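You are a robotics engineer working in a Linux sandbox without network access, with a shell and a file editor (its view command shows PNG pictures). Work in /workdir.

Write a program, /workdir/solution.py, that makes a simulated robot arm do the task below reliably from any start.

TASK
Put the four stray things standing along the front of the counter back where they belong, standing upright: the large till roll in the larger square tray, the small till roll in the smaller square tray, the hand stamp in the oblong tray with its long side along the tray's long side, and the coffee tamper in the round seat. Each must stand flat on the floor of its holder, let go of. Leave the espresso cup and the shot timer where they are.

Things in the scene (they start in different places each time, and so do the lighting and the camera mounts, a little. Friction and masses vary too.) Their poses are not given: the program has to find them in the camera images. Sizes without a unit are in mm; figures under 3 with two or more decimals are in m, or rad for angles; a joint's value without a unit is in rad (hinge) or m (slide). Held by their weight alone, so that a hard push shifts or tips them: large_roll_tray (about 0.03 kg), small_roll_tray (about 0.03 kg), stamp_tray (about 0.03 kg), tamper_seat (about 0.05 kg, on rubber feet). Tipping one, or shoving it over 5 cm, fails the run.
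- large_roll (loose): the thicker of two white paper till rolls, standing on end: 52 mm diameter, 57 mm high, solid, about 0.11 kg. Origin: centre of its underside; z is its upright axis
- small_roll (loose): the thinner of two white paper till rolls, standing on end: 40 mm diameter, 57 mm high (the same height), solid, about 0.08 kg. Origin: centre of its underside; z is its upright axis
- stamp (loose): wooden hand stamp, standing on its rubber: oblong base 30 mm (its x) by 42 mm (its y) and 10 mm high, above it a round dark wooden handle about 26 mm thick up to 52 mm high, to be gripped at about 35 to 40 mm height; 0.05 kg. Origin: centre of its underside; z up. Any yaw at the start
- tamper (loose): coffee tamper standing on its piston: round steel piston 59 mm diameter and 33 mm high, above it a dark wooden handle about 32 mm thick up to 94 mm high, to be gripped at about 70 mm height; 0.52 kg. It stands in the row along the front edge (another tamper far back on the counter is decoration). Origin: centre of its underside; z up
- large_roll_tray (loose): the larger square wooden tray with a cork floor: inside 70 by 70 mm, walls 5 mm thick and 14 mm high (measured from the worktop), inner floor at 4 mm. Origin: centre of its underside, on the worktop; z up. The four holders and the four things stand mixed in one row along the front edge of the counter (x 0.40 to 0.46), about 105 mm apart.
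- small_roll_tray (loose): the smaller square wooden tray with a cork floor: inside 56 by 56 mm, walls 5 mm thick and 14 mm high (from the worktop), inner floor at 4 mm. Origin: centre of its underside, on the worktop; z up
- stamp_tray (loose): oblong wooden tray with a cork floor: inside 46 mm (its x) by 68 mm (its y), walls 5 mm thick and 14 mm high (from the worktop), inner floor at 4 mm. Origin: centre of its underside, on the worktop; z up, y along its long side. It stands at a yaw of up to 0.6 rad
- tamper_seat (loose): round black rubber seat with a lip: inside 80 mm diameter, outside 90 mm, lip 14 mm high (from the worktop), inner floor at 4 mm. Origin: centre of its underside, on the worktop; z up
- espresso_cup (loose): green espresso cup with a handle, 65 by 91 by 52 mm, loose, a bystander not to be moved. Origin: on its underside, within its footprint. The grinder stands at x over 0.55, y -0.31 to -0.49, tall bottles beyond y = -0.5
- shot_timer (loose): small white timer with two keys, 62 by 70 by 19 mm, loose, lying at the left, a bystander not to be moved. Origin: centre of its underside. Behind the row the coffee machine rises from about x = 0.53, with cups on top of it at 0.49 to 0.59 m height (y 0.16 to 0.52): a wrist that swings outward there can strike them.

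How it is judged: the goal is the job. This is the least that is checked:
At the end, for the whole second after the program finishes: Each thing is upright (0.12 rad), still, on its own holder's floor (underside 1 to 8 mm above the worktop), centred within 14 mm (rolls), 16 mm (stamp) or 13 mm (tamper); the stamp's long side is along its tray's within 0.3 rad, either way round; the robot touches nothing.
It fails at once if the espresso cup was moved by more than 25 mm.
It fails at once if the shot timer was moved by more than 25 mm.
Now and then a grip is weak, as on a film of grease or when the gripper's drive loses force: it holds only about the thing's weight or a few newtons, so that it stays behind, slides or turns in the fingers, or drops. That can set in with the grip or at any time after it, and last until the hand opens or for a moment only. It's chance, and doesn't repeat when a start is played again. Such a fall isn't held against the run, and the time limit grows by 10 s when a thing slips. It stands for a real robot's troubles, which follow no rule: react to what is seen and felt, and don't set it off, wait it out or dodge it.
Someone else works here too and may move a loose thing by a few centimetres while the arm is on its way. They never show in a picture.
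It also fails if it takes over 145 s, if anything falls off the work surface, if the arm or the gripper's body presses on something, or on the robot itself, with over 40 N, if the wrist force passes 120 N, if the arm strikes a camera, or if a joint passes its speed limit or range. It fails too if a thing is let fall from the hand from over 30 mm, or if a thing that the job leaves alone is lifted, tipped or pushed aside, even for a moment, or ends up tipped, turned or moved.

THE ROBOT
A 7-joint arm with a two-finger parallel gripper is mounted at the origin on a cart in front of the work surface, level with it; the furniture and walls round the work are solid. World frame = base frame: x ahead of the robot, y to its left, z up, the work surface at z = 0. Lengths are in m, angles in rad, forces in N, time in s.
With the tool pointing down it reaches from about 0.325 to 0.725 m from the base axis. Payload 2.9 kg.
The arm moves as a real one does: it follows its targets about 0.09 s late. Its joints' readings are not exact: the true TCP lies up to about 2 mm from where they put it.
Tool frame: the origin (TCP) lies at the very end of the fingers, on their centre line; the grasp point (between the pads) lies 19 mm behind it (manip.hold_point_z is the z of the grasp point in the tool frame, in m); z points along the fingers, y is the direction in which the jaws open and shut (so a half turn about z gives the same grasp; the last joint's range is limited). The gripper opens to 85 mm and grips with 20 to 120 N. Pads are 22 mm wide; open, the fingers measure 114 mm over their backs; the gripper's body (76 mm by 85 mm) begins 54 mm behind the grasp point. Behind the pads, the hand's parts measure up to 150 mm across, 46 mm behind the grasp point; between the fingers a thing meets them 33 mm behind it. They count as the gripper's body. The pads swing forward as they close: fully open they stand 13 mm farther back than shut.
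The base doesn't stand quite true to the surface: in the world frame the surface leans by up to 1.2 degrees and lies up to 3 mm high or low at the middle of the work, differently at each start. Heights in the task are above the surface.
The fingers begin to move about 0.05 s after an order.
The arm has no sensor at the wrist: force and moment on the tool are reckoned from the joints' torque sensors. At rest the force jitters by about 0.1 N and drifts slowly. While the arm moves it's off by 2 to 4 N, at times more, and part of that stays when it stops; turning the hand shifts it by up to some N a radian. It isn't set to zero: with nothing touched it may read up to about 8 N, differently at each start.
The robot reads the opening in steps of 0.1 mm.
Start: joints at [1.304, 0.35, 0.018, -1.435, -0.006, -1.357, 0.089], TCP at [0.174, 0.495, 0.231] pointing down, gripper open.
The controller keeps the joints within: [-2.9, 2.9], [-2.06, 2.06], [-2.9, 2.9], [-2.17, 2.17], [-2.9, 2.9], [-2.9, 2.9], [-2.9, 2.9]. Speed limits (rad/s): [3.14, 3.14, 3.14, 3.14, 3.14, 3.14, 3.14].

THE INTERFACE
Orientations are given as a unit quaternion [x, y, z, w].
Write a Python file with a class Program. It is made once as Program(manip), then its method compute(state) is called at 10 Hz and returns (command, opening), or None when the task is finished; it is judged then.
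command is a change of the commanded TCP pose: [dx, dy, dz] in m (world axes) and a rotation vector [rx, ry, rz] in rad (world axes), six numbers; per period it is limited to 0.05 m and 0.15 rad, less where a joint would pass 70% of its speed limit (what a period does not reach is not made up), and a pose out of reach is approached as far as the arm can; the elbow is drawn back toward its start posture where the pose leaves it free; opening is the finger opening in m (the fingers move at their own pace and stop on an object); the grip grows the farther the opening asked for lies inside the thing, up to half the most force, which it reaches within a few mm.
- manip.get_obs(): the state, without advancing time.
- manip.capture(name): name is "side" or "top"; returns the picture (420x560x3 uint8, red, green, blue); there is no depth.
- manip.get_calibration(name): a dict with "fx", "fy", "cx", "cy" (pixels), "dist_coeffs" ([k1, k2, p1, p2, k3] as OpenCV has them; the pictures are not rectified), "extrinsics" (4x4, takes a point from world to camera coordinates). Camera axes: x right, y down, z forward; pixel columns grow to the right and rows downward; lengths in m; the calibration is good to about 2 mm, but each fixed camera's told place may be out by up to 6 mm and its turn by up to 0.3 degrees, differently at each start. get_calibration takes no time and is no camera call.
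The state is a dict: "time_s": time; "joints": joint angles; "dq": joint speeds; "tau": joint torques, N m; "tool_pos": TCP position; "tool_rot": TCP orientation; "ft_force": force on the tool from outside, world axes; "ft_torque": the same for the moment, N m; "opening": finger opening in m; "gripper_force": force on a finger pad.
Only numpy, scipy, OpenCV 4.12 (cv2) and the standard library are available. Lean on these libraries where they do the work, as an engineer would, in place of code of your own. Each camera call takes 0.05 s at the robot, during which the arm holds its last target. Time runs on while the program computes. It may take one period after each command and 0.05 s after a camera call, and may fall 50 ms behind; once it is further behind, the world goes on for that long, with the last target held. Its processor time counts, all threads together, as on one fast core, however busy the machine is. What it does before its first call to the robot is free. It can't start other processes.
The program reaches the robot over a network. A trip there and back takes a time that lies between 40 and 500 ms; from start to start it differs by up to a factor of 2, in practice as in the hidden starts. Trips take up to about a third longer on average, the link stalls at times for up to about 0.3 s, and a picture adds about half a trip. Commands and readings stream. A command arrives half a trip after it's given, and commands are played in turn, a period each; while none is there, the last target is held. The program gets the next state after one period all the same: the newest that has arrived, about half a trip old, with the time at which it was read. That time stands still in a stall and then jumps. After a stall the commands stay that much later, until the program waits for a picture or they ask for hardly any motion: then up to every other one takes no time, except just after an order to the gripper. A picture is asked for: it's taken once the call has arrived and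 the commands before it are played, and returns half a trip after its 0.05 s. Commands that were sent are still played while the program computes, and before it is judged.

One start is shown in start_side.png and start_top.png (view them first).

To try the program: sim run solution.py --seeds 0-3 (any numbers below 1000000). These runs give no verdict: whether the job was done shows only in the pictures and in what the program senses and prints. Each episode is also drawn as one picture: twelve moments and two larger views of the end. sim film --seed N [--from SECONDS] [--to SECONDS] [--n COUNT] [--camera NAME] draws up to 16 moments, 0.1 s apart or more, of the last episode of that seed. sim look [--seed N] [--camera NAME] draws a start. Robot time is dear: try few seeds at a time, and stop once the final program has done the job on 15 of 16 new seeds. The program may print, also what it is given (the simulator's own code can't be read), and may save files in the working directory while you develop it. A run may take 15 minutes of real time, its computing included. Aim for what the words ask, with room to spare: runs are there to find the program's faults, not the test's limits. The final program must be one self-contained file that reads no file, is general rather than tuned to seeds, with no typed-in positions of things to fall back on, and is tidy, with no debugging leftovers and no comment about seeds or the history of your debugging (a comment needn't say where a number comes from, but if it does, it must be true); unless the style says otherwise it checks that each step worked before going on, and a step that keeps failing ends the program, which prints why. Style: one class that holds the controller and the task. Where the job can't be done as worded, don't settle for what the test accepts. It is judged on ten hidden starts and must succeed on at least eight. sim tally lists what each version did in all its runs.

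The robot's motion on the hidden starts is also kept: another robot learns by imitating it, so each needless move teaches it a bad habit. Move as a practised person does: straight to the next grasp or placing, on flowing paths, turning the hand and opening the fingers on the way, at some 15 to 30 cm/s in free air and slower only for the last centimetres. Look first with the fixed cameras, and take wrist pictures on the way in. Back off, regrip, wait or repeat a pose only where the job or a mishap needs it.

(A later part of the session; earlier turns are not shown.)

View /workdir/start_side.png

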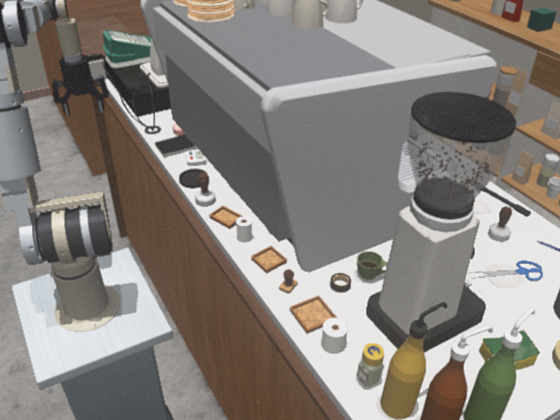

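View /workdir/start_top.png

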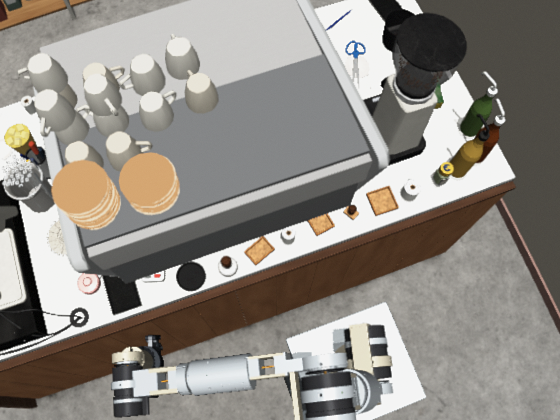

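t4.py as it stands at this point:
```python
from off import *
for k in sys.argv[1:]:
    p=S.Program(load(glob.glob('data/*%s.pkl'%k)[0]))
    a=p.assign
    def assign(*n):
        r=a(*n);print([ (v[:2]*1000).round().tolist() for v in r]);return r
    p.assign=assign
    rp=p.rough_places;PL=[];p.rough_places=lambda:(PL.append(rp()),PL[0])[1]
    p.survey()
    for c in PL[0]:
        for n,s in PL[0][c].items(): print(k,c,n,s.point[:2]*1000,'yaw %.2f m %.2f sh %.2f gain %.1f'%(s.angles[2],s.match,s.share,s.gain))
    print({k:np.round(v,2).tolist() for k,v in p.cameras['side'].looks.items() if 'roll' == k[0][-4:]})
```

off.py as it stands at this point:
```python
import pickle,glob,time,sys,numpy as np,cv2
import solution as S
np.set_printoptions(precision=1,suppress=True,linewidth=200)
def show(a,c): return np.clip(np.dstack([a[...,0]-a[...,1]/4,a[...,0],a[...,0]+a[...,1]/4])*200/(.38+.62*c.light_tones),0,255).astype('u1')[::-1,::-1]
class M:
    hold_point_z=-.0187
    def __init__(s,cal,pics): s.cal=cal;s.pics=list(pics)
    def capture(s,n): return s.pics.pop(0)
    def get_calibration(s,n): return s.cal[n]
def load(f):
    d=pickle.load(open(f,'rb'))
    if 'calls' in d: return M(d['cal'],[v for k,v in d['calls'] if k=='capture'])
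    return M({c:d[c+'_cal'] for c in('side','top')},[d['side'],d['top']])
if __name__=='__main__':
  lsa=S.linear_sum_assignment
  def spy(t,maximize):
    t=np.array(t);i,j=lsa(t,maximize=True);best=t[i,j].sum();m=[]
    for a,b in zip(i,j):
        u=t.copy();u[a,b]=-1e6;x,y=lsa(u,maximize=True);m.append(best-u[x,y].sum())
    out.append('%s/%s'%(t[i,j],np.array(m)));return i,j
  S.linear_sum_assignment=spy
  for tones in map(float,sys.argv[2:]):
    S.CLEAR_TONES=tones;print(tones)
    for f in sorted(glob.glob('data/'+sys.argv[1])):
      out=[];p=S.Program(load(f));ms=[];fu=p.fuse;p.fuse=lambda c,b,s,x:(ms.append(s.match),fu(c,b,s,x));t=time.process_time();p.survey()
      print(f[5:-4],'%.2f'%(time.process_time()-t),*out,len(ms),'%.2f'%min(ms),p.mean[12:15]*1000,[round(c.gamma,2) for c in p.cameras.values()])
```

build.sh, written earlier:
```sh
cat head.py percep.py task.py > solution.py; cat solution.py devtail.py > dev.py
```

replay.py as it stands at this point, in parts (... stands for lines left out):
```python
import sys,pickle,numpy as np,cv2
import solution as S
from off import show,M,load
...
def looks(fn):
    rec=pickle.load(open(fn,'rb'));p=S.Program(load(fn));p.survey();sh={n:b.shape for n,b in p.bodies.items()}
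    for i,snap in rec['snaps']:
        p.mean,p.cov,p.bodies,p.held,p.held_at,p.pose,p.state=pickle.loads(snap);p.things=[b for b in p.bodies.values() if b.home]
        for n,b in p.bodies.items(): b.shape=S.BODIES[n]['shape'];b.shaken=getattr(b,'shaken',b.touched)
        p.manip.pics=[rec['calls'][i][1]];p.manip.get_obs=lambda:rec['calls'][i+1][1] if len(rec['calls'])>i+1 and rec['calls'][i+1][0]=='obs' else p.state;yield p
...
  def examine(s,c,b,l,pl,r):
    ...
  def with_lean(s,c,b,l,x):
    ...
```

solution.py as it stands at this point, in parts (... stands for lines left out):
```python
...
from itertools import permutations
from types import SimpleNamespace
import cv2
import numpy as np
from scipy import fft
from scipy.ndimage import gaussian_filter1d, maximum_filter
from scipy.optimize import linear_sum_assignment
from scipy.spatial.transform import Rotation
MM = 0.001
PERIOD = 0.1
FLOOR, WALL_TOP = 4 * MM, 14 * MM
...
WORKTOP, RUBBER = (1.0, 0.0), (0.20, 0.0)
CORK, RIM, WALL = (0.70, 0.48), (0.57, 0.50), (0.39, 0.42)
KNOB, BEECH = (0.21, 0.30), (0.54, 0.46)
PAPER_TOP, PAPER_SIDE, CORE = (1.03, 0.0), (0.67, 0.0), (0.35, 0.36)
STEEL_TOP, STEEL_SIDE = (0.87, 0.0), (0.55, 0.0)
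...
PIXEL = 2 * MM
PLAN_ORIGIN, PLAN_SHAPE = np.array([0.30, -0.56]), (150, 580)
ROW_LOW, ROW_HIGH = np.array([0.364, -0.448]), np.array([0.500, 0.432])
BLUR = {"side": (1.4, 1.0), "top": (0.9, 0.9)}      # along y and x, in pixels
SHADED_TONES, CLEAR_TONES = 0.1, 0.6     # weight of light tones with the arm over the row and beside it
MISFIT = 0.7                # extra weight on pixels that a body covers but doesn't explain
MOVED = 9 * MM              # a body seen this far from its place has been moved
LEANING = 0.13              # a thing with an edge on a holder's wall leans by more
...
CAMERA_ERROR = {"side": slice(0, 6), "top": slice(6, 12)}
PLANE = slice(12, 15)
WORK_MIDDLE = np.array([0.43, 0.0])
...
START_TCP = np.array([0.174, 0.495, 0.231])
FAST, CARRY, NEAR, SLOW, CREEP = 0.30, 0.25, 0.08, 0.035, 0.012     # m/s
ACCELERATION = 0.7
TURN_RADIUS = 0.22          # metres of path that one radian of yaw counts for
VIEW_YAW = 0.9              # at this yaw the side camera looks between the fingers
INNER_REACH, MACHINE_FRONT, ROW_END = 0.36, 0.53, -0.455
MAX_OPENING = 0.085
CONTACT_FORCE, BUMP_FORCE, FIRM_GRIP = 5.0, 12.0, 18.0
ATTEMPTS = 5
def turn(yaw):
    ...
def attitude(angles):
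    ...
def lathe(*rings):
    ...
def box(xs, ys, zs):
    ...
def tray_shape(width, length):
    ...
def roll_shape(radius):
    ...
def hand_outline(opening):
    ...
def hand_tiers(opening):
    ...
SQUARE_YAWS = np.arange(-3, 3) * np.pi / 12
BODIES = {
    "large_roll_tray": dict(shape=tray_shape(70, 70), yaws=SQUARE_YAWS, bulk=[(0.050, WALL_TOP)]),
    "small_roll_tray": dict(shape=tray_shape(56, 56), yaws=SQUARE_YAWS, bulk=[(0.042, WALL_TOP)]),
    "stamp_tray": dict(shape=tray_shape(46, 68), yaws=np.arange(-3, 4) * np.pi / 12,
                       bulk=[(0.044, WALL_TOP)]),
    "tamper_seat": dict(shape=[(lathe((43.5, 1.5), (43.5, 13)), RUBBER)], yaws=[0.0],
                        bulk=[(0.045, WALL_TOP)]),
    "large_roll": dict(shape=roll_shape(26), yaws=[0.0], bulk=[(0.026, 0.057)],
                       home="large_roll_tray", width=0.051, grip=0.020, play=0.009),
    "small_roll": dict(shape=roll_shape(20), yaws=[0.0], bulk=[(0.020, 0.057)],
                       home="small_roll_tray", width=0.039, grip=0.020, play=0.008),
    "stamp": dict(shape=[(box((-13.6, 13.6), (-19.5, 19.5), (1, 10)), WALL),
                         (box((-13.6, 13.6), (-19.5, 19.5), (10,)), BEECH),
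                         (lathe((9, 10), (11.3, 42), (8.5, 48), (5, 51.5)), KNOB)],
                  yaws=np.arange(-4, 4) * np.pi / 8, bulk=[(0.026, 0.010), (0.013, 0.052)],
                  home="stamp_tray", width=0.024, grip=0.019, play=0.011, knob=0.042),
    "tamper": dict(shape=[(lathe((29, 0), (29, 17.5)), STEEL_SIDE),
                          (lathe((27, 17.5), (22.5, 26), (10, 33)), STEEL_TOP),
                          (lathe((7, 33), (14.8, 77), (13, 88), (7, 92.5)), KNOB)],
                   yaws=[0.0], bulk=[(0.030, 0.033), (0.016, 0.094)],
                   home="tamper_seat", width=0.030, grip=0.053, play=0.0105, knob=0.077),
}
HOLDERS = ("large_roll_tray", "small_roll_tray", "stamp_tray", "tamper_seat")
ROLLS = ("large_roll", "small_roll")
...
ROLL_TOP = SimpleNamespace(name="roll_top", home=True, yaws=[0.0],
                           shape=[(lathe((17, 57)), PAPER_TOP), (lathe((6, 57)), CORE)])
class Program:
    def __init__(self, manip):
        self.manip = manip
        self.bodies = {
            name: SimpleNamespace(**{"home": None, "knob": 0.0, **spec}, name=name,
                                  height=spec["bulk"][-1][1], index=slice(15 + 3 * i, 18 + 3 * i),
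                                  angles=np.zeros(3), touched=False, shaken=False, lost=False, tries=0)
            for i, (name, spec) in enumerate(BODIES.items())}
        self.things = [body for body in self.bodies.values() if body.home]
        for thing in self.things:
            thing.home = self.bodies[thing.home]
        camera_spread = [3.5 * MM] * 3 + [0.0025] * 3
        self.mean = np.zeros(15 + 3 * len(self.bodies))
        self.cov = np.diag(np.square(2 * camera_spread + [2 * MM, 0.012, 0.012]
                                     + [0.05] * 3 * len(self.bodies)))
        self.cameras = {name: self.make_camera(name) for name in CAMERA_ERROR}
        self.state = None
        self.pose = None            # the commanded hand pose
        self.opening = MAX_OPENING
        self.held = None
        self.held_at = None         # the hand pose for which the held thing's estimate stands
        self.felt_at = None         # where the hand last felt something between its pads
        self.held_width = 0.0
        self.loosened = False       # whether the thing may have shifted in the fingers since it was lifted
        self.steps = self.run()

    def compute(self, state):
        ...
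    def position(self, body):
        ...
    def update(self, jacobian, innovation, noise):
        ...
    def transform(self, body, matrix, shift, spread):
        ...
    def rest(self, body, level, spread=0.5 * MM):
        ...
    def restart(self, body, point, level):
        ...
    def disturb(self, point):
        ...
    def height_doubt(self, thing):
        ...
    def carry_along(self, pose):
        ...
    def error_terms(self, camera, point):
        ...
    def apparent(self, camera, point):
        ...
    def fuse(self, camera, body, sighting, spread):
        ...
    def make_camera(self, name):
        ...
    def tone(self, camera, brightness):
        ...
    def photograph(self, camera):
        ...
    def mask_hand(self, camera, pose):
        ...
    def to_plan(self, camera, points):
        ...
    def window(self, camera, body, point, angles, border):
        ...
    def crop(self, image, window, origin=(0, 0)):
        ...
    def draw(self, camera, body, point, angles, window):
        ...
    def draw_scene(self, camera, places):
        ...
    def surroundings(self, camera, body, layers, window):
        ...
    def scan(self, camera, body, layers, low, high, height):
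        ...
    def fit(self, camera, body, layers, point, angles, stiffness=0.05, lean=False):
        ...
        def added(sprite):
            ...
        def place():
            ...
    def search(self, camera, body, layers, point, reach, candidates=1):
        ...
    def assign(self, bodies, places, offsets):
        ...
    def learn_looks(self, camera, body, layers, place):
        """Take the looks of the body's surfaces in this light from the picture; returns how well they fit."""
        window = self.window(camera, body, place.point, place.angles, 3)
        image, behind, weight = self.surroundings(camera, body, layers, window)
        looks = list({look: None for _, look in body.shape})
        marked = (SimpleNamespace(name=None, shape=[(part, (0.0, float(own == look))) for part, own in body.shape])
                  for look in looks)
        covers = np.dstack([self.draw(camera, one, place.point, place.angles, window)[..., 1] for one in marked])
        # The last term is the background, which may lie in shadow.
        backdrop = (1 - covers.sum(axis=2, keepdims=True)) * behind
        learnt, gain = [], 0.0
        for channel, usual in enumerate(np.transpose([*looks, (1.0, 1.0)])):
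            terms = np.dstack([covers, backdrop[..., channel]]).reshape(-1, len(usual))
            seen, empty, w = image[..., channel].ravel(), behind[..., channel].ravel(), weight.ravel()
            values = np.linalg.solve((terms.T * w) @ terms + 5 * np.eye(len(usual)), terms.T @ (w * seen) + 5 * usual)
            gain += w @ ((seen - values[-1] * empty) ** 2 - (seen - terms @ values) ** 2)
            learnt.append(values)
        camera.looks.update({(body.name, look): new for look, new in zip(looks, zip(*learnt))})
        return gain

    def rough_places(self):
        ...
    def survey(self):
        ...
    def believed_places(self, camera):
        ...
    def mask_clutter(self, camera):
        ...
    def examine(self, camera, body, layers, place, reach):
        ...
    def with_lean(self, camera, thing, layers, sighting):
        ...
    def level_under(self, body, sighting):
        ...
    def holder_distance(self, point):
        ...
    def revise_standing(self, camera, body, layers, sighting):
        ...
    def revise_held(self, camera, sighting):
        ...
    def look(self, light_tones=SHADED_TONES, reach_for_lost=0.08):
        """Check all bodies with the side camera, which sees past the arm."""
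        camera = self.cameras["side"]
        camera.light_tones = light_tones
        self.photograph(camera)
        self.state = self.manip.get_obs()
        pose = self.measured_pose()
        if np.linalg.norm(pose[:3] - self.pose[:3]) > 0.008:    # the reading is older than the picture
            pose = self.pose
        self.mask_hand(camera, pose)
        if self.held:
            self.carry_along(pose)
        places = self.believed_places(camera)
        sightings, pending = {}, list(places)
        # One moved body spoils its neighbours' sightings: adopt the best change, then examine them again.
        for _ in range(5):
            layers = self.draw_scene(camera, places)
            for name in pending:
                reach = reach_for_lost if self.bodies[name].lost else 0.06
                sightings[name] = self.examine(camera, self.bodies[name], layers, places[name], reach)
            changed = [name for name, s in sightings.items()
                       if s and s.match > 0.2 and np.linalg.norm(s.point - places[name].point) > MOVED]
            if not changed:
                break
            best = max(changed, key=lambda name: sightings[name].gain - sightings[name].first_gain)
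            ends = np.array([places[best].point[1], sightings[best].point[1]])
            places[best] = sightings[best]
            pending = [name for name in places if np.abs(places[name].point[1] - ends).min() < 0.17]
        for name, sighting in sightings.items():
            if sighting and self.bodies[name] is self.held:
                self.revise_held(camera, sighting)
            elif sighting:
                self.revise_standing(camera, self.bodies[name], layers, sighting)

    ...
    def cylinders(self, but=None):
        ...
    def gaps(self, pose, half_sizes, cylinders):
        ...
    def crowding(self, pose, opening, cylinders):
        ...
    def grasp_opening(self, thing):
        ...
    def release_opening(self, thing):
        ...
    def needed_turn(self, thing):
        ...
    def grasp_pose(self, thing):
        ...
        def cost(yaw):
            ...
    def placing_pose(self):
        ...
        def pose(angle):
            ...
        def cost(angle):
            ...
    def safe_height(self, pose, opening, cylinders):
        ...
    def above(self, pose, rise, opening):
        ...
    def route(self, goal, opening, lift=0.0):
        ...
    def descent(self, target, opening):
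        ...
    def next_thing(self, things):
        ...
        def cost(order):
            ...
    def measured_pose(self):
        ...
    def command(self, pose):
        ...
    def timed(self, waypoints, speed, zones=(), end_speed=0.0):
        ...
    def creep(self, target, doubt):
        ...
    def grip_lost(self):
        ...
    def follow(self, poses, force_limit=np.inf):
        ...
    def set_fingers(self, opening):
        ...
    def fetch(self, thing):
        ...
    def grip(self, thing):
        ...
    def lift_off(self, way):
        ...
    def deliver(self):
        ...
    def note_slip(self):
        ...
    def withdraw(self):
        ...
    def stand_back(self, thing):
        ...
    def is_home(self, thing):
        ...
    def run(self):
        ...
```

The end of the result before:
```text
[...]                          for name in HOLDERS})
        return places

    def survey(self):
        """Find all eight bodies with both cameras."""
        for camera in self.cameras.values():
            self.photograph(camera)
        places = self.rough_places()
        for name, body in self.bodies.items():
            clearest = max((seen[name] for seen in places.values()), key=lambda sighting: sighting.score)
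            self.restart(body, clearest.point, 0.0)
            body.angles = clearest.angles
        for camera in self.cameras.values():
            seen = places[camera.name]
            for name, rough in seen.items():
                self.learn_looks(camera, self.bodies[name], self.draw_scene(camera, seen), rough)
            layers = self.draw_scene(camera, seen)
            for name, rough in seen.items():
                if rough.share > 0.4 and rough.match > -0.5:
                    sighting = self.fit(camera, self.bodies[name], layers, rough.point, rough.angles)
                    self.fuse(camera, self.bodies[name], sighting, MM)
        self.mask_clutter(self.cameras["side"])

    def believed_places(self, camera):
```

```bash
cd /workdir && python3 - <<'E'
s=open('solution.py').read()
def rep(a,b,n=1):
    global s
    assert s.count(a)==n,(s.count(a),a)
    s=s.replace(a,b)
rep('''            values = np.linalg.solve((terms.T * w) @ terms + 5 * np.eye(len(usual)), terms.T @ (w * seen) + 5 * usual)
''','''            normal = (terms.T * w) @ terms + 5 * np.eye(len(usual))
            values = np.linalg.solve(normal, terms.T @ (w * seen) + 5 * usual)
''')
rep('''        self.manip = manip
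        self.bodies = {
''','''        self.manip = manip
        # touched: its place is to be measured again. shaken: it may lean. lost: it is to be searched for.
        self.bodies = {
''')
rep("looks = list({look: None for _, look in body.shape})","looks = list(dict.fromkeys(look for _, look in body.shape))")
open('solution.py','w').write(s)
E
sh build.sh; md5sum solution.py; sim run solution.py --seeds 200-207 2>&1
```

```text
582bace41aed565e41a8d126b21dd636  solution.py
seed 200: ran (34.58 s, 0.59 s of it while the program computed)
  peaks (forces smoothed over 0.04 s; joint_speed as a share of its limit): {'wrist_N': 20.65, 'joint_speed': 0.37}
  printed:
    All four things stand in their holders.
seed 201: ran (36.12 s, 0.63 s of it while the program computed)
  peaks (forces smoothed over 0.04 s; joint_speed as a share of its limit): {'wrist_N': 20.57, 'joint_speed': 0.27}
  printed:
    The grip on the stamp feels weak.
    All four things stand in their holders.
seed 202: ran (32.51 s, 0.39 s of it while the program computed)
  peaks (forces smoothed over 0.04 s; joint_speed as a share of its limit): {'wrist_N': 18.21, 'joint_speed': 0.24}
  printed:
    All four things stand in their holders.
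seed 203: ran (30.81 s, 0.53 s of it while the program computed)
  peaks (forces smoothed over 0.04 s; joint_speed as a share of its limit): {'wrist_N': 18.44, 'joint_speed': 0.25}; upsets: ['large_roll was moved 23 mm at 9.1 s']
  printed:
    All four things stand in their holders.
seed 204: ran (39.93 s, 0.63 s of it while the program computed)
  peaks (forces smoothed over 0.04 s; joint_speed as a share of its limit): {'wrist_N': 23.37, 'joint_speed': 0.35}
  printed:
    The grip on the stamp feels weak.
    The stamp touched too early.
    The grip on the large_roll feels weak.
    All four things stand in their holders.
seed 205: ran (34.38 s, 0.54 s of it while the program computed)
  peaks (forces smoothed over 0.04 s; joint_speed as a share of its limit): {'wrist_N': 21.44, 'joint_speed': 0.35}; upsets: ['large_roll was moved 21 mm at 1.7 s']
  printed:
    All four things stand in their holders.
seed 206: ran (42.35 s, 0.91 s of it while the program computed)
  peaks (forces smoothed over 0.04 s; joint_speed as a share of its limit): {'wrist_N': 43.06, 'joint_speed': 0.34}; upsets: ['large_roll was moved 22 mm at 16.1 s']
  printed:
    The grip on the small_roll feels weak.
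    The stamp touched too early.
    All four things stand in their holders.
seed 207: ran (32.99 s, 0.55 s of it while the program computed)
  peaks (forces smoothed over 0.04 s; joint_speed as a share of its limit): {'wrist_N': 23.0, 'joint_speed': 0.21}; upsets: ['large_roll was moved 16 mm at 2.1 s']
  printed:
    All four things stand in their holders.
seed 200 drawn, picture: /workdir/pics/film_86_200.png
seed 201 drawn, picture: /workdir/pics/film_86_201.png
seed 202 drawn, picture: /workdir/pics/film_86_202.png
seed 203 drawn, picture: /workdir/pics/film_86_203.png
seed 204 drawn, picture: /workdir/pics/film_86_204.png
seed 205 drawn, picture: /workdir/pics/film_86_205.png
seed 206 drawn, picture: /workdir/pics/film_86_206.png
seed 207 drawn, picture: /workdir/pics/film_86_207.png
8 run
```

```bash
cd /workdir && cat > ends.py <<'E'
import sys,cv2,numpy as np
rows=[]
for f in sys.argv[1:]:
    a=cv2.imread(f);top=a[675:,:600];side=a[675:,600:]
    t=cv2.warpAffine(top,cv2.getRotationMatrix2D((320,265),-19,1),(600,450),flags=cv2.INTER_CUBIC)[215:315,160:500]
    s=cv2.warpAffine(side,cv2.getRotationMatrix2D((290,270),50,1),(600,450),flags=cv2.INTER_CUBIC)[210:310,140:440]
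    r=cv2.resize(np.hstack([t,s]),None,fx=2.5,fy=2.5,interpolation=cv2.INTER_CUBIC);cv2.putText(r,f[-7:-4],(5,25),0,.8,(0,255,0),2);rows.append(r)
cv2.imwrite('a.png',np.vstack(rows))
E
python3 ends.py pics/film_86_20[0-7].png
```

View /workdir/a.png

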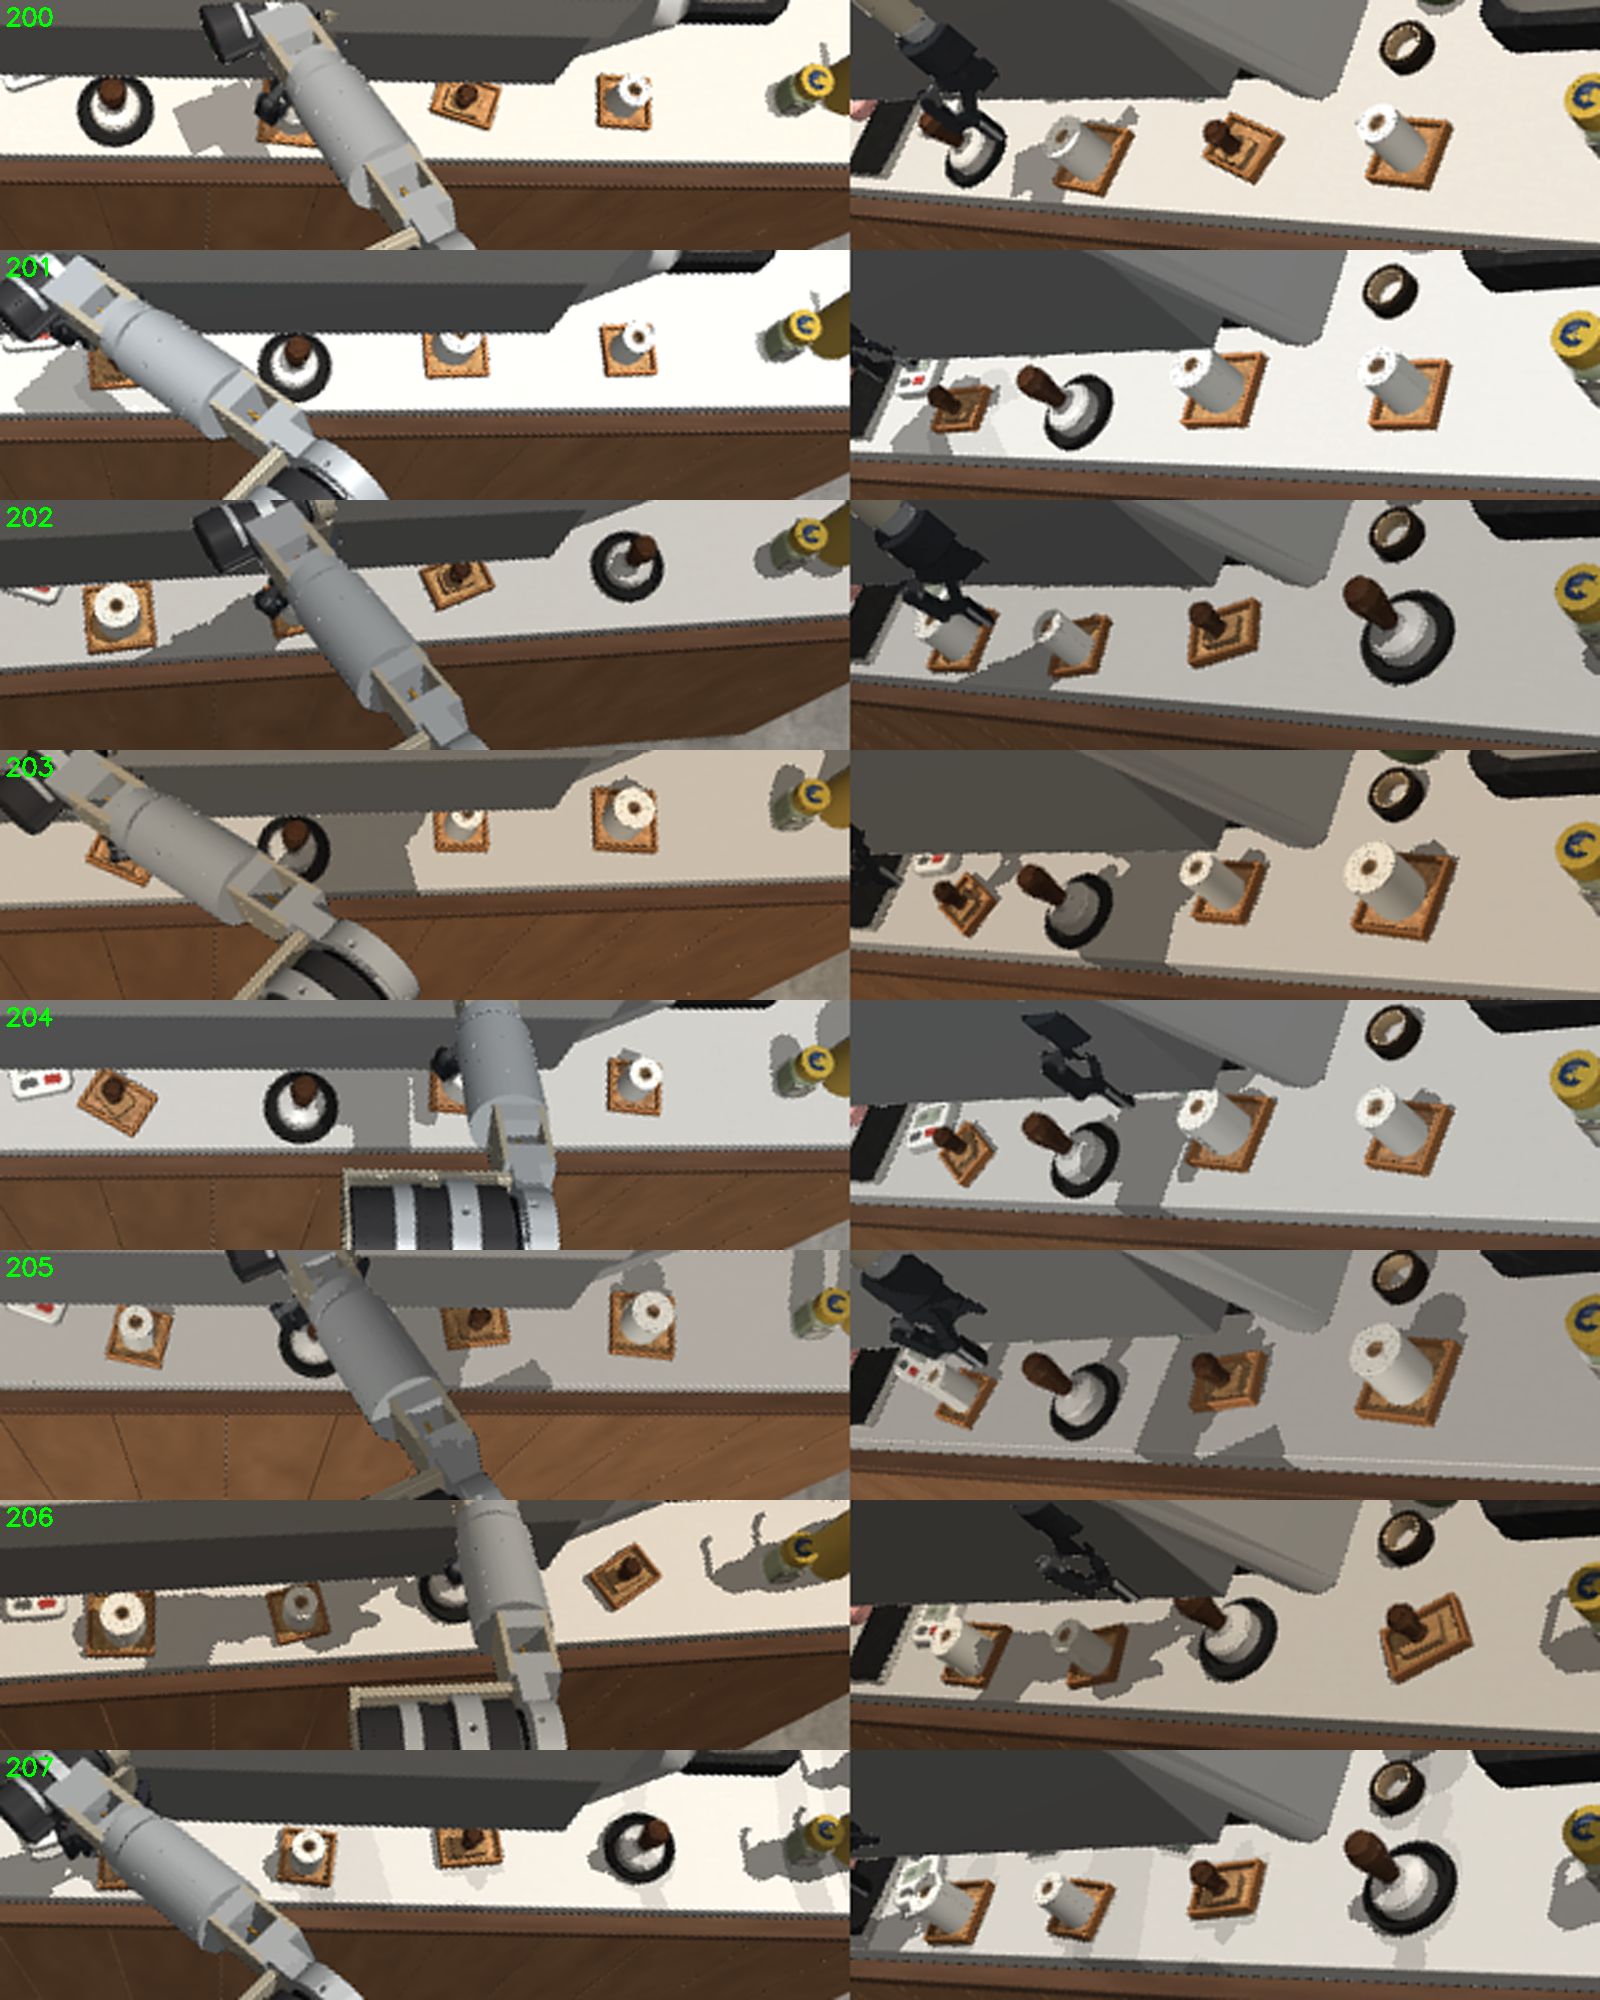

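```bash
cd /workdir && export OMP_NUM_THREADS=1; md5sum solution.py; python3 - <<'E'
import cv2,numpy as np
r=[]
for s,(tx,ty),(sx,sy) in ((204,(215,225),(225,228)),(206,(400,292),(345,345))):
    a=cv2.imread('pics/film_86_%d.png'%s);top=a[675:,:600];side=a[675:,600:]
    r.append(np.hstack([cv2.resize(im[y-45:y+45,x-45:x+45],None,fx=8,fy=8,interpolation=cv2.INTER_CUBIC) for im,(x,y) in ((top,(tx,ty+65 if s==204 else ty-65)),(side,(sx,sy-20 if s==204 else sy-15)))]))
cv2.imwrite('a.png',np.vstack(r))
E
sim run dev.py --seeds 204,206 2>&1
```

View /workdir/a.png

```text
582bace41aed565e41a8d126b21dd636  solution.py
seed 204: ran (35.48 s, 0.62 s of it while the program computed)
  peaks (forces smoothed over 0.04 s; joint_speed as a share of its limit): {'wrist_N': 23.12, 'joint_speed': 0.35}
  printed:
    All four things stand in their holders.
     dev rec 7648 touch ['~4', 0.1, '~3', -0.4, '~4', 2.5, '~3', -0.6] {'large_roll': [-0.1, 0.2], 'small_roll': [0.2, 0.4], 'stamp': [2.9, -4.0], 'tamper': [-0.5, 0.4]} yaw 0.00
seed 206: ran (40.85 s, 1.05 s of it while the program computed)
  peaks (forces smoothed over 0.04 s; joint_speed as a share of its limit): {'wrist_N': 43.14, 'joint_speed': 0.34}; upsets: ['large_roll was moved 22 mm at 14.7 s']
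  printed:
     dev t=15.2 stamp_tray [ 4.4 14.5 -0. ]  [0.0, 0.0, -1.03]
     dev t=15.2 large_roll [-8.6 21.3  0.1]  [0.0, 0.0, 0.0]
    The stamp touched too early.
     dev t=18.4 stamp_tray [ -3.  -14.   -0.1]  [0.0, 0.0, 0.51]
    All four things stand in their holders.
     dev rec 8233 touch ['~3', -0.4, '~3', '~11', 1.0, '~5', -1.7, '~3', 1.6] {'large_roll': [-1.8, 0.7], 'small_roll': [-2.2, 0.3], 'stamp': [-1.8, 4.2], 'tamper': [1.3, 0.2]} yaw 0.01
seed 204 drawn, picture: /workdir/pics/film_88_204.png
seed 206 drawn, picture: /workdir/pics/film_88_206.png
2 run
```

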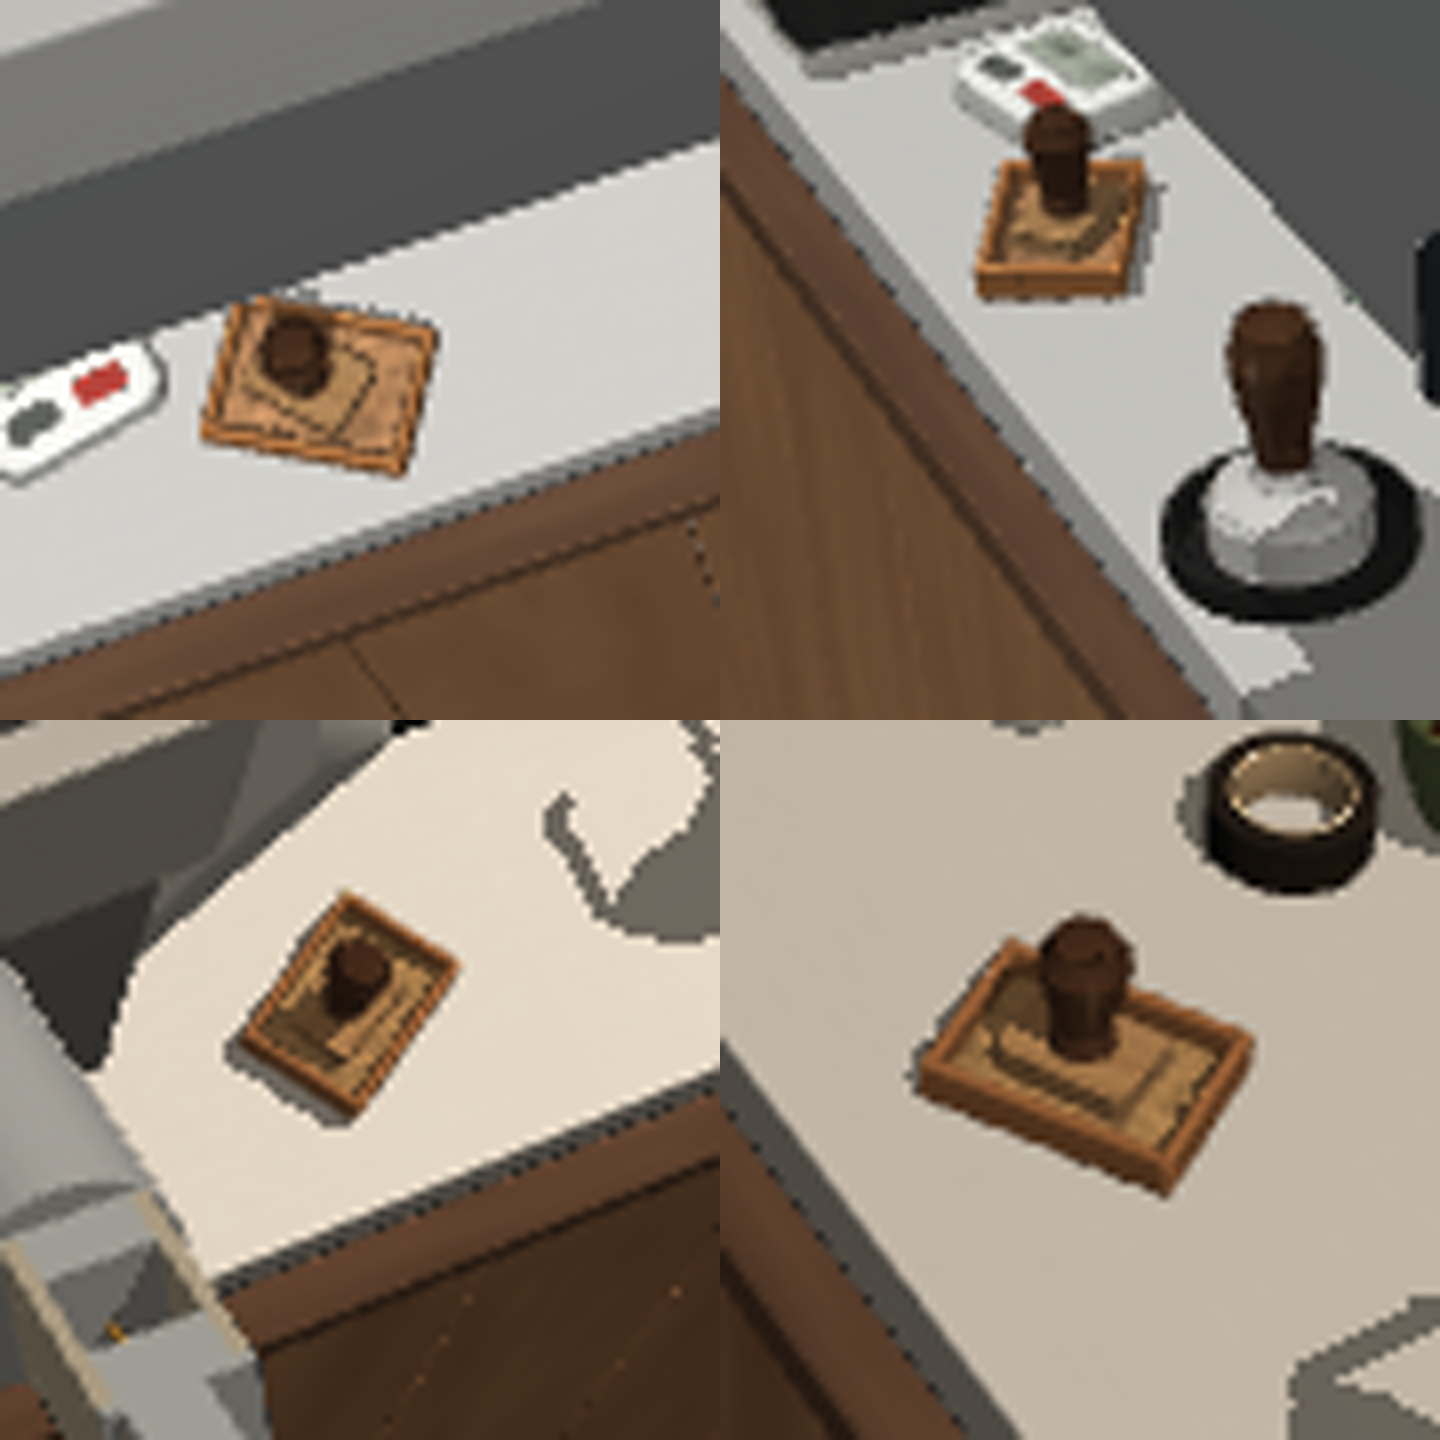

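```bash
cd /workdir && export OMP_NUM_THREADS=1; python3 t4.py s7648 | grep stamp; python3 replay.py 7648 n | grep -E 'look|stamp'; cp a.png c.png; python3 replay.py 8233 n 10 20 | grep -E 'look|stamp'; cp a.png b.png; python3 - <<'E'
import cv2,numpy as np,pickle
a=cv2.imread('pics/film_88_204.png');top=a[675:,:600];side=a[675:,600:]
z=np.hstack([cv2.resize(im[y-30:y+30,x-30:x+30],None,fx=10,fy=10,interpolation=cv2.INTER_CUBIC) for im,(x,y) in ((top,(210,293)),(side,(222,190)))])
b=cv2.imread('b.png');z=np.pad(z,((0,0),(0,b.shape[1]-z.shape[1]),(0,0)))
cv2.imwrite('a.png',np.vstack([z,b]))
E
```

View /workdir/a.png

```bash
cd /workdir && export OMP_NUM_THREADS=1; python3 - <<'E'
from off import *
rows=[]
for k in ['s7648']:
    p=S.Program(load('data/%s.pkl'%k));raw=p.manip.pics[:2];p.survey();b=p.bodies['stamp'];r=[]
    for c,pic in zip(p.cameras.values(),raw):
        im=cv2.remap(pic,*c.maps,cv2.INTER_CUBIC)[...,::-1];P=p.apparent(c,p.position(b));y,x=p.to_plan(c,P[None])[0].astype(int)
        r.append(cv2.resize(im[y-30:y+30,x-25:x+55][::-1,::-1],None,fx=9,fy=9,interpolation=cv2.INTER_CUBIC))
    rows.append(np.hstack(r));print(b.angles.round(2).tolist())
cv2.imwrite('d.png',np.vstack(rows))
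E
```

View /workdir/d.png

```text
s7648 side stamp_tray [424.7 371.7] yaw -0.56 m 1.05 sh 0.91 gain 507.8
s7648 side stamp [438.4  48. ] yaw 0.52 m 0.88 sh 1.00 gain 301.7
s7648 top stamp_tray [431.2 360.1] yaw -0.54 m 0.98 sh 1.00 gain 372.6
s7648 top stamp [445.9  41.7] yaw 0.64 m 0.91 sh 1.00 gain 145.4
look 3.0 [ 440.7   43.7   82.6 1230.8]
         stamp_tray [1.3 0.5] m 1.01 sh 0.90 g 272/271 ang [0.0, 0.0, -0.53] 
              stamp [-0.6 -0.2] m 0.86 sh 1.00 g 81/80 ang [0.0, 0.0, 0.62] 
look 7.4 [426.4 361.8  66.6  48.7]
         stamp_tray [1.5 1.3] m 0.97 sh 0.80 g 232/230 ang [0.0, 0.0, -0.53] 
              stamp hidden HELD
look 12.3 [ 438.4 -162.5  122.5  600. ]
         stamp_tray [1.6 1. ] m 1.03 sh 0.38 g 115/113 ang [0.0, 0.0, -0.53] 
              stamp [ 3.  -6.5] m 0.95 sh 1.00 g 29/15 ang [0.0, 0.0, -0.55] touched
look 16.1 [422.2 147.   99.1 600. ]
         stamp_tray hidden 
              stamp hidden 
look 19.4 [417.1 250.8  89.8 600.2]
         stamp_tray [1.2 1.5] m 1.03 sh 0.33 g 102/100 ang [0.0, 0.0, -0.52] 
              stamp hidden 
look 24.3 [ 446.1 -273.4   61.1  602.4]
         stamp_tray [1.2 1.4] m 1.04 sh 0.45 g 138/136 ang [0.0, 0.0, -0.53] 
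              stamp [ 0.3 -1. ] m 0.91 sh 1.00 g 28/28 ang [0.0, 0.0, -0.55] 
look 27.4 [ 440.6 -371.    83.   604. ]
         stamp_tray [1.2 1.5] m 1.03 sh 0.44 g 136/134 ang [0.0, 0.0, -0.53] 
              stamp [ 0.5 -1.3] m 0.89 sh 1.00 g 27/27 ang [0.0, 0.0, -0.55] 
look 31.1 [454.4 -55.   63.5 605.8]
         stamp_tray [1.2 1.5] m 1.04 sh 0.44 g 138/136 ang [0.0, 0.0, -0.53] 
              stamp [ 0.5 -1.2] m 0.91 sh 1.00 g 28/28 ang [0.0, 0.0, -0.55] 
look 33.9 [454.4 -54.6 105.  605.7]
         stamp_tray [1.1 1.5] m 1.03 sh 0.44 g 135/133 ang [0.0, 0.0, -0.53] 
              stamp [ 0.4 -1.1] m 0.94 sh 1.00 g 29/28 ang [0.0, 0.0, -0.55] 
look 11.0 [439.7  45.7  81.9 877.5]
         stamp_tray [ 0.6 -0.5] m 0.98 sh 0.98 g 374/373 ang [0.0, 0.0, 0.54] 
              stamp [0.4 0.6] m 0.96 sh 1.00 g 86/85 ang [0.0, 0.0, -0.15] 
look 15.0 [ 452.1 -276.7   63.1 1525.6]
         stamp_tray [ 3.9 16. ] m 0.73 sh 0.58 g 162/90 ang [0.0, 0.0, -1.01] 
              stamp [-2.1  2.3] m 1.24 sh 0.35 g 27/22 ang [0.0, 0.0, 0.53] HELD
         stamp_tray [ 0.1 -0.3] m 0.72 sh 0.59 g 161/162 ang [0.0, 0.0, -1.02] 
              stamp hidden HELD
         stamp_tray [ 0.6 -1.5] m 0.77 sh 0.56 g 163/165 ang [0.0, 0.0, -1.03] 
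              stamp hidden HELD
look 18.2 [ 457.  -262.7   74.4  -24.9]
         stamp_tray [ -3.6 -15.1] m 0.95 sh 0.73 g 269/169 ang [0.0, 0.0, 0.52] touched
              stamp hidden HELD
         stamp_tray [0.1 0.1] m 0.95 sh 0.73 g 269/269 ang [0.0, 0.0, 0.51] touched
              stamp [-3.1 -6.6] m 0.77 sh 0.37 g 24/14 ang [0.0, 0.0, -1.03] HELD
```

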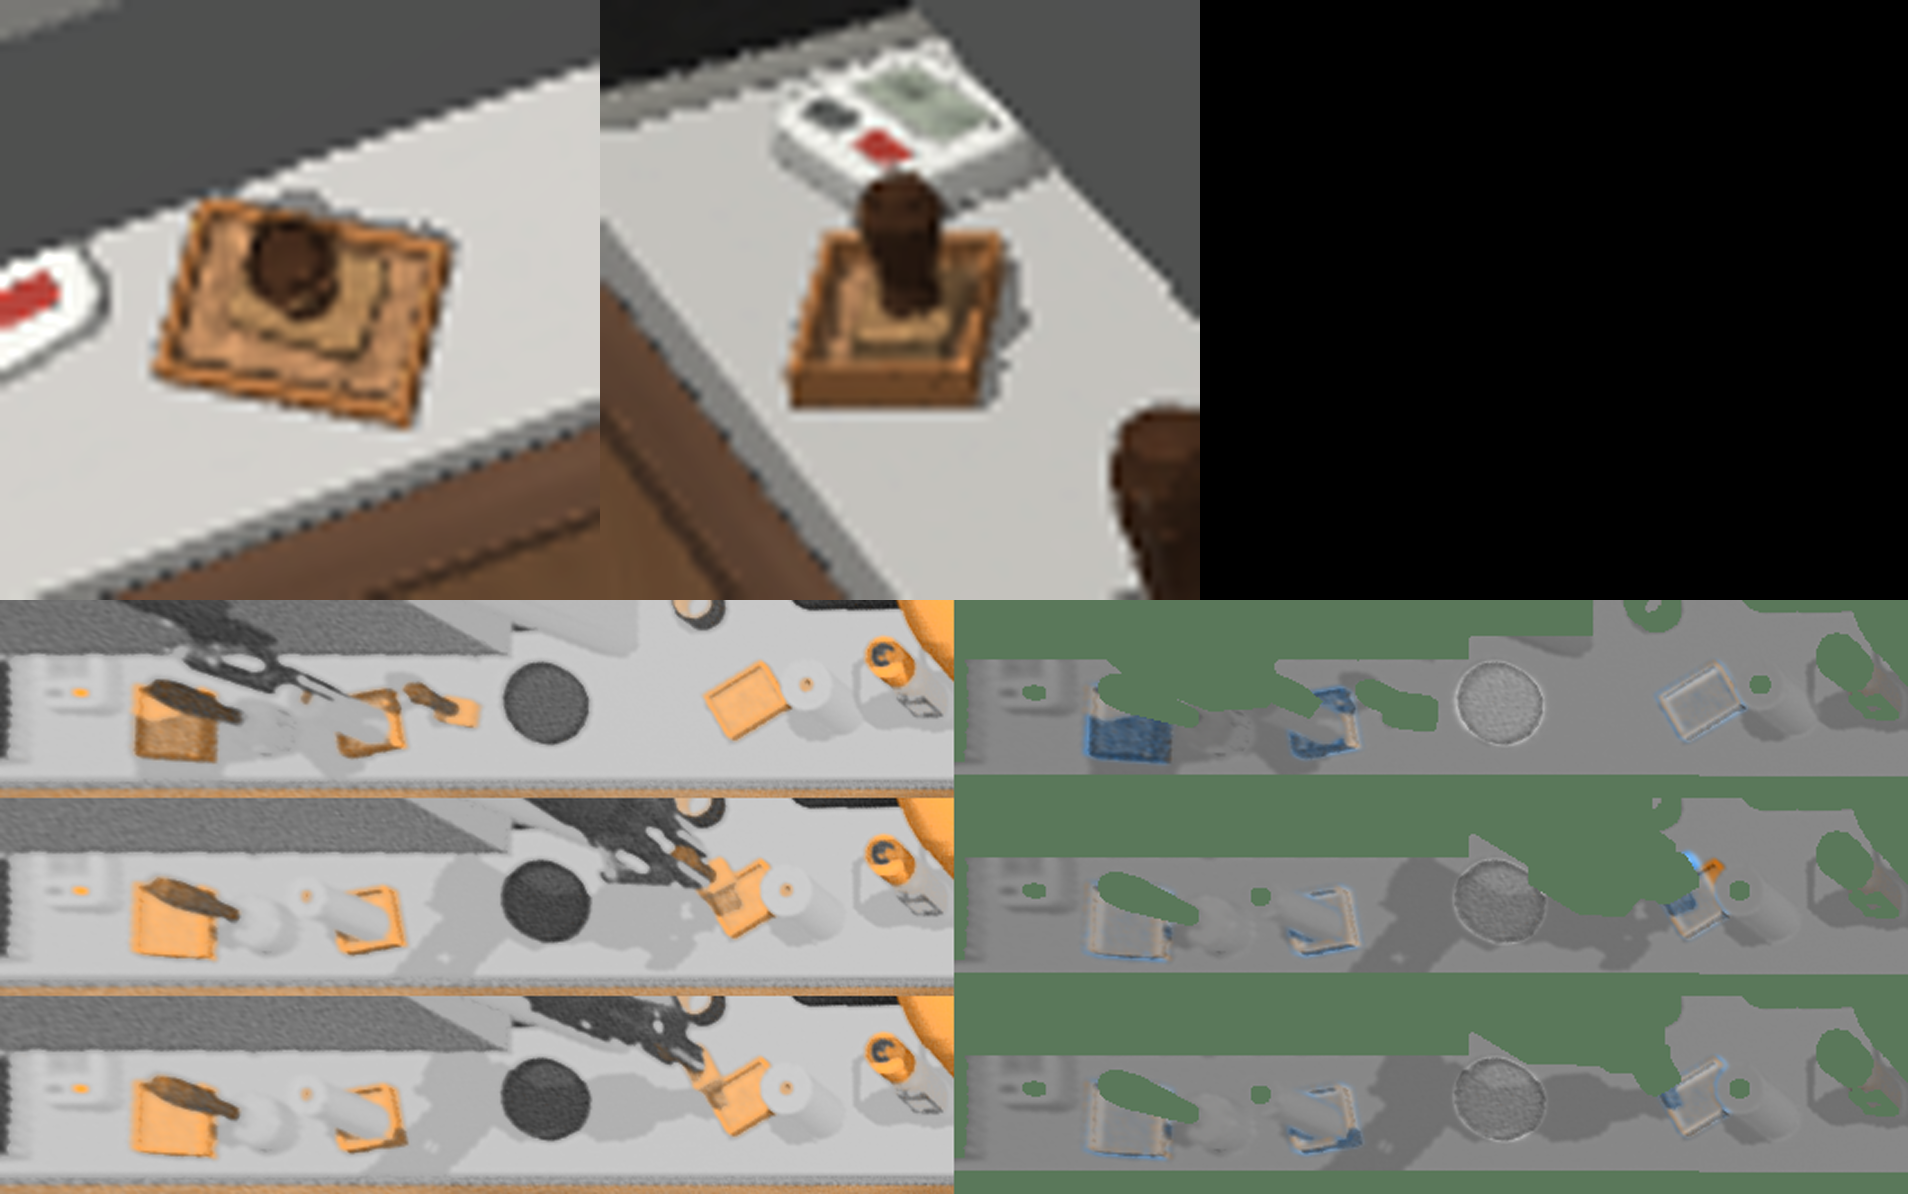

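```text
[0.0, 0.0, 0.64]
```

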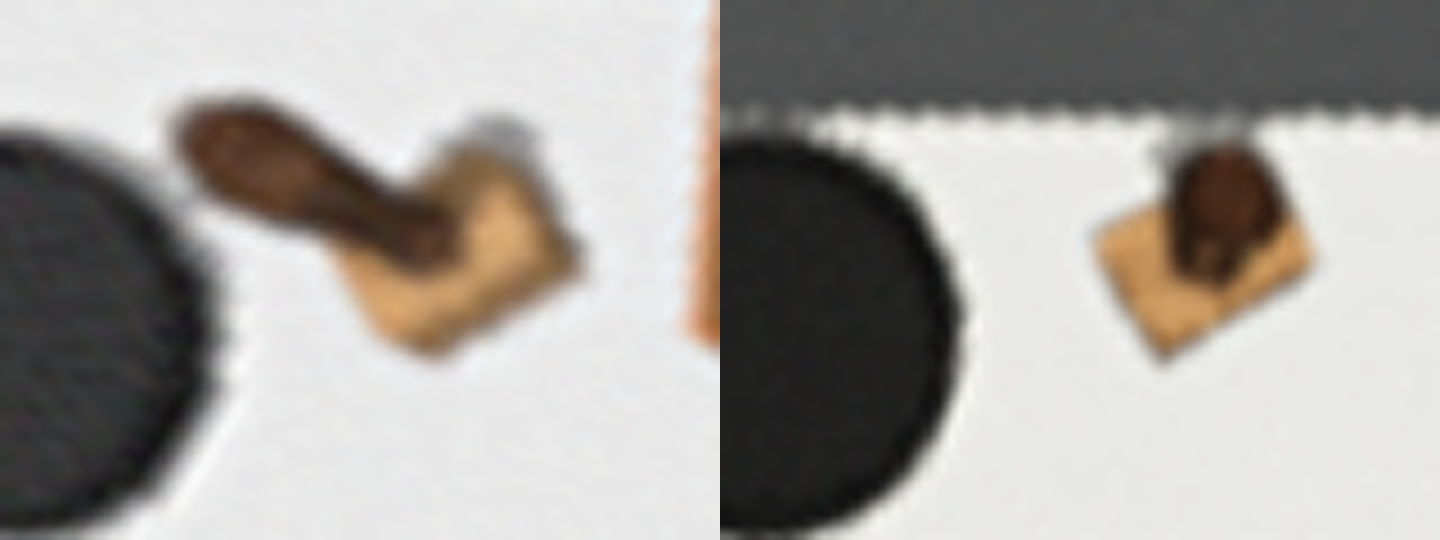

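```bash
cd /workdir && export OMP_NUM_THREADS=1; python3 - <<'E'
s=open('solution.py').read()
def rep(a,b,n=1):
    global s
    assert s.count(a)==n,(s.count(a),a)
    s=s.replace(a,b)
rep('''        places = self.believed_places(camera)
        sightings, pending = {}, list(places)
''','''        believed = self.believed_places(camera)
        places, sightings, pending = dict(believed), {}, list(believed)
''')
rep("layers, places[name], reach)","layers, believed[name], reach)")
open('solution.py','w').write(s)
E
sed -i "s/b.shaken=getattr(b,'shaken',b.touched)/b.shaken=getattr(b,'shaken',b.touched);b.knob=S.BODIES[n].get('knob',0.)/" replay.py
python3 replay.py 8233 n 14 16 | grep -E 'look|stamp_tray|large_roll '
cat > yawtail.py <<'E'
_D = Program
class Program(_D):
    def placing_pose(s):
        p = super().placing_pose(); t = s.held
        if t.name == "stamp" and t.tries == 1:
            key = int(abs(s.rec['cal']['side']['extrinsics'][0][3]) * 1e7)
            p = p + (0, 0, 0, 0.35 if key % 2 else -0.35)
        return p
    def carry_along(s, pose):
        super().carry_along(pose)
    def rest(s, body, level, spread=0.5 * MM):
        if body.name == "stamp" and spread == 1.5 * MM and body.tries == 1:
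            print(' dev true skew %.2f' % -s.needed_turn(body)); body.angles[2] = body.home.angles[2]
        super().rest(body, level, spread)
E
sh build.sh; cat dev.py yawtail.py > yaw.py; sim run yaw.py --seeds 26-28 2>&1 | grep -v drawn
```

```text
look 15.0 [ 452.1 -276.7   63.1 1525.6]
         stamp_tray [ 3.9 16. ] m 0.73 sh 0.58 g 162/90 ang [0.0, 0.0, -1.01] 
         large_roll [-5.  15.8] m 0.73 sh 1.00 g 33/-12 ang [0.0, 0.0, 0.0] 
         stamp_tray [ 3.9 16. ] m 0.73 sh 0.58 g 162/90 ang [0.0, 0.0, -1.01] 
         large_roll [-8.6 21.4] m 0.83 sh 1.00 g 9/-14 ang [0.0, 0.0, 0.0] 
         stamp_tray [ 0.9 -0.5] m 0.92 sh 0.58 g 208/208 ang [0.0, 0.0, 0.52] 
         large_roll [-8.6 21.4] m 0.83 sh 1.00 g 9/-14 ang [0.0, 0.0, 0.0] 
         stamp_tray [ 0.9 -0.5] m 0.92 sh 0.58 g 208/208 ang [0.0, 0.0, 0.52] 
         large_roll [-4.7 15.7] m 0.71 sh 1.00 g 33/-12 ang [0.0, 0.0, 0.0] 
   lean large_roll [0.04, -0.22, 0.0] m 1.05 -> 0.99
seed 26: ran (31.14 s, 0.57 s of it while the program computed)
  peaks (forces smoothed over 0.04 s; joint_speed as a share of its limit): {'wrist_N': 18.5, 'joint_speed': 0.42}
  printed:
     dev true skew 0.35
    All four things stand in their holders.
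     dev rec 9393 touch ['~4', 1.7, '~3', 0.4, '~4', 0.3, '~3', 0.5] {'large_roll': [-0.2, 0.4], 'small_roll': [0.8, 0.3], 'stamp': [-1.1, 0.1], 'tamper': [-1.6, 1.0]} yaw -0.00
seed 27: ran (33.7 s, 0.68 s of it while the program computed)
  peaks (forces smoothed over 0.04 s; joint_speed as a share of its limit): {'wrist_N': 16.66, 'joint_speed': 0.34}; upsets: ['large_roll was moved 32 mm at 1.5 s']
  printed:
     dev t=2.5 large_roll [-26.3  17.9   0.3]  [0.0, 0.0, 0.0]
    The tamper slipped from the fingers.
     dev true skew -0.35
    All four things stand in their holders.
     dev rec 2792 touch ['~3', 1.1, '~3', 1.1, '~3', 0.5, '~6', 1.2] {'large_roll': [-0.7, 0.2], 'small_roll': [0.0, 0.4], 'stamp': [0.2, -2.1], 'tamper': [0.3, 1.7]} yaw 0.00
seed 28: ran (31.62 s, 0.47 s of it while the program computed)
  peaks (forces smoothed over 0.04 s; joint_speed as a share of its limit): {'wrist_N': 24.23, 'joint_speed': 0.31}
  printed:
     dev true skew 0.35
    All four things stand in their holders.
     dev rec 6191 touch ['~4', 1.1, '~3', 0.8, '~3', 1.1, '~3', 0.5] {'large_roll': [-0.7, 1.7], 'small_roll': [-1.0, 0.8], 'stamp': [0.2, 0.2], 'tamper': [-2.0, 1.1]} yaw 0.00
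3 run
```

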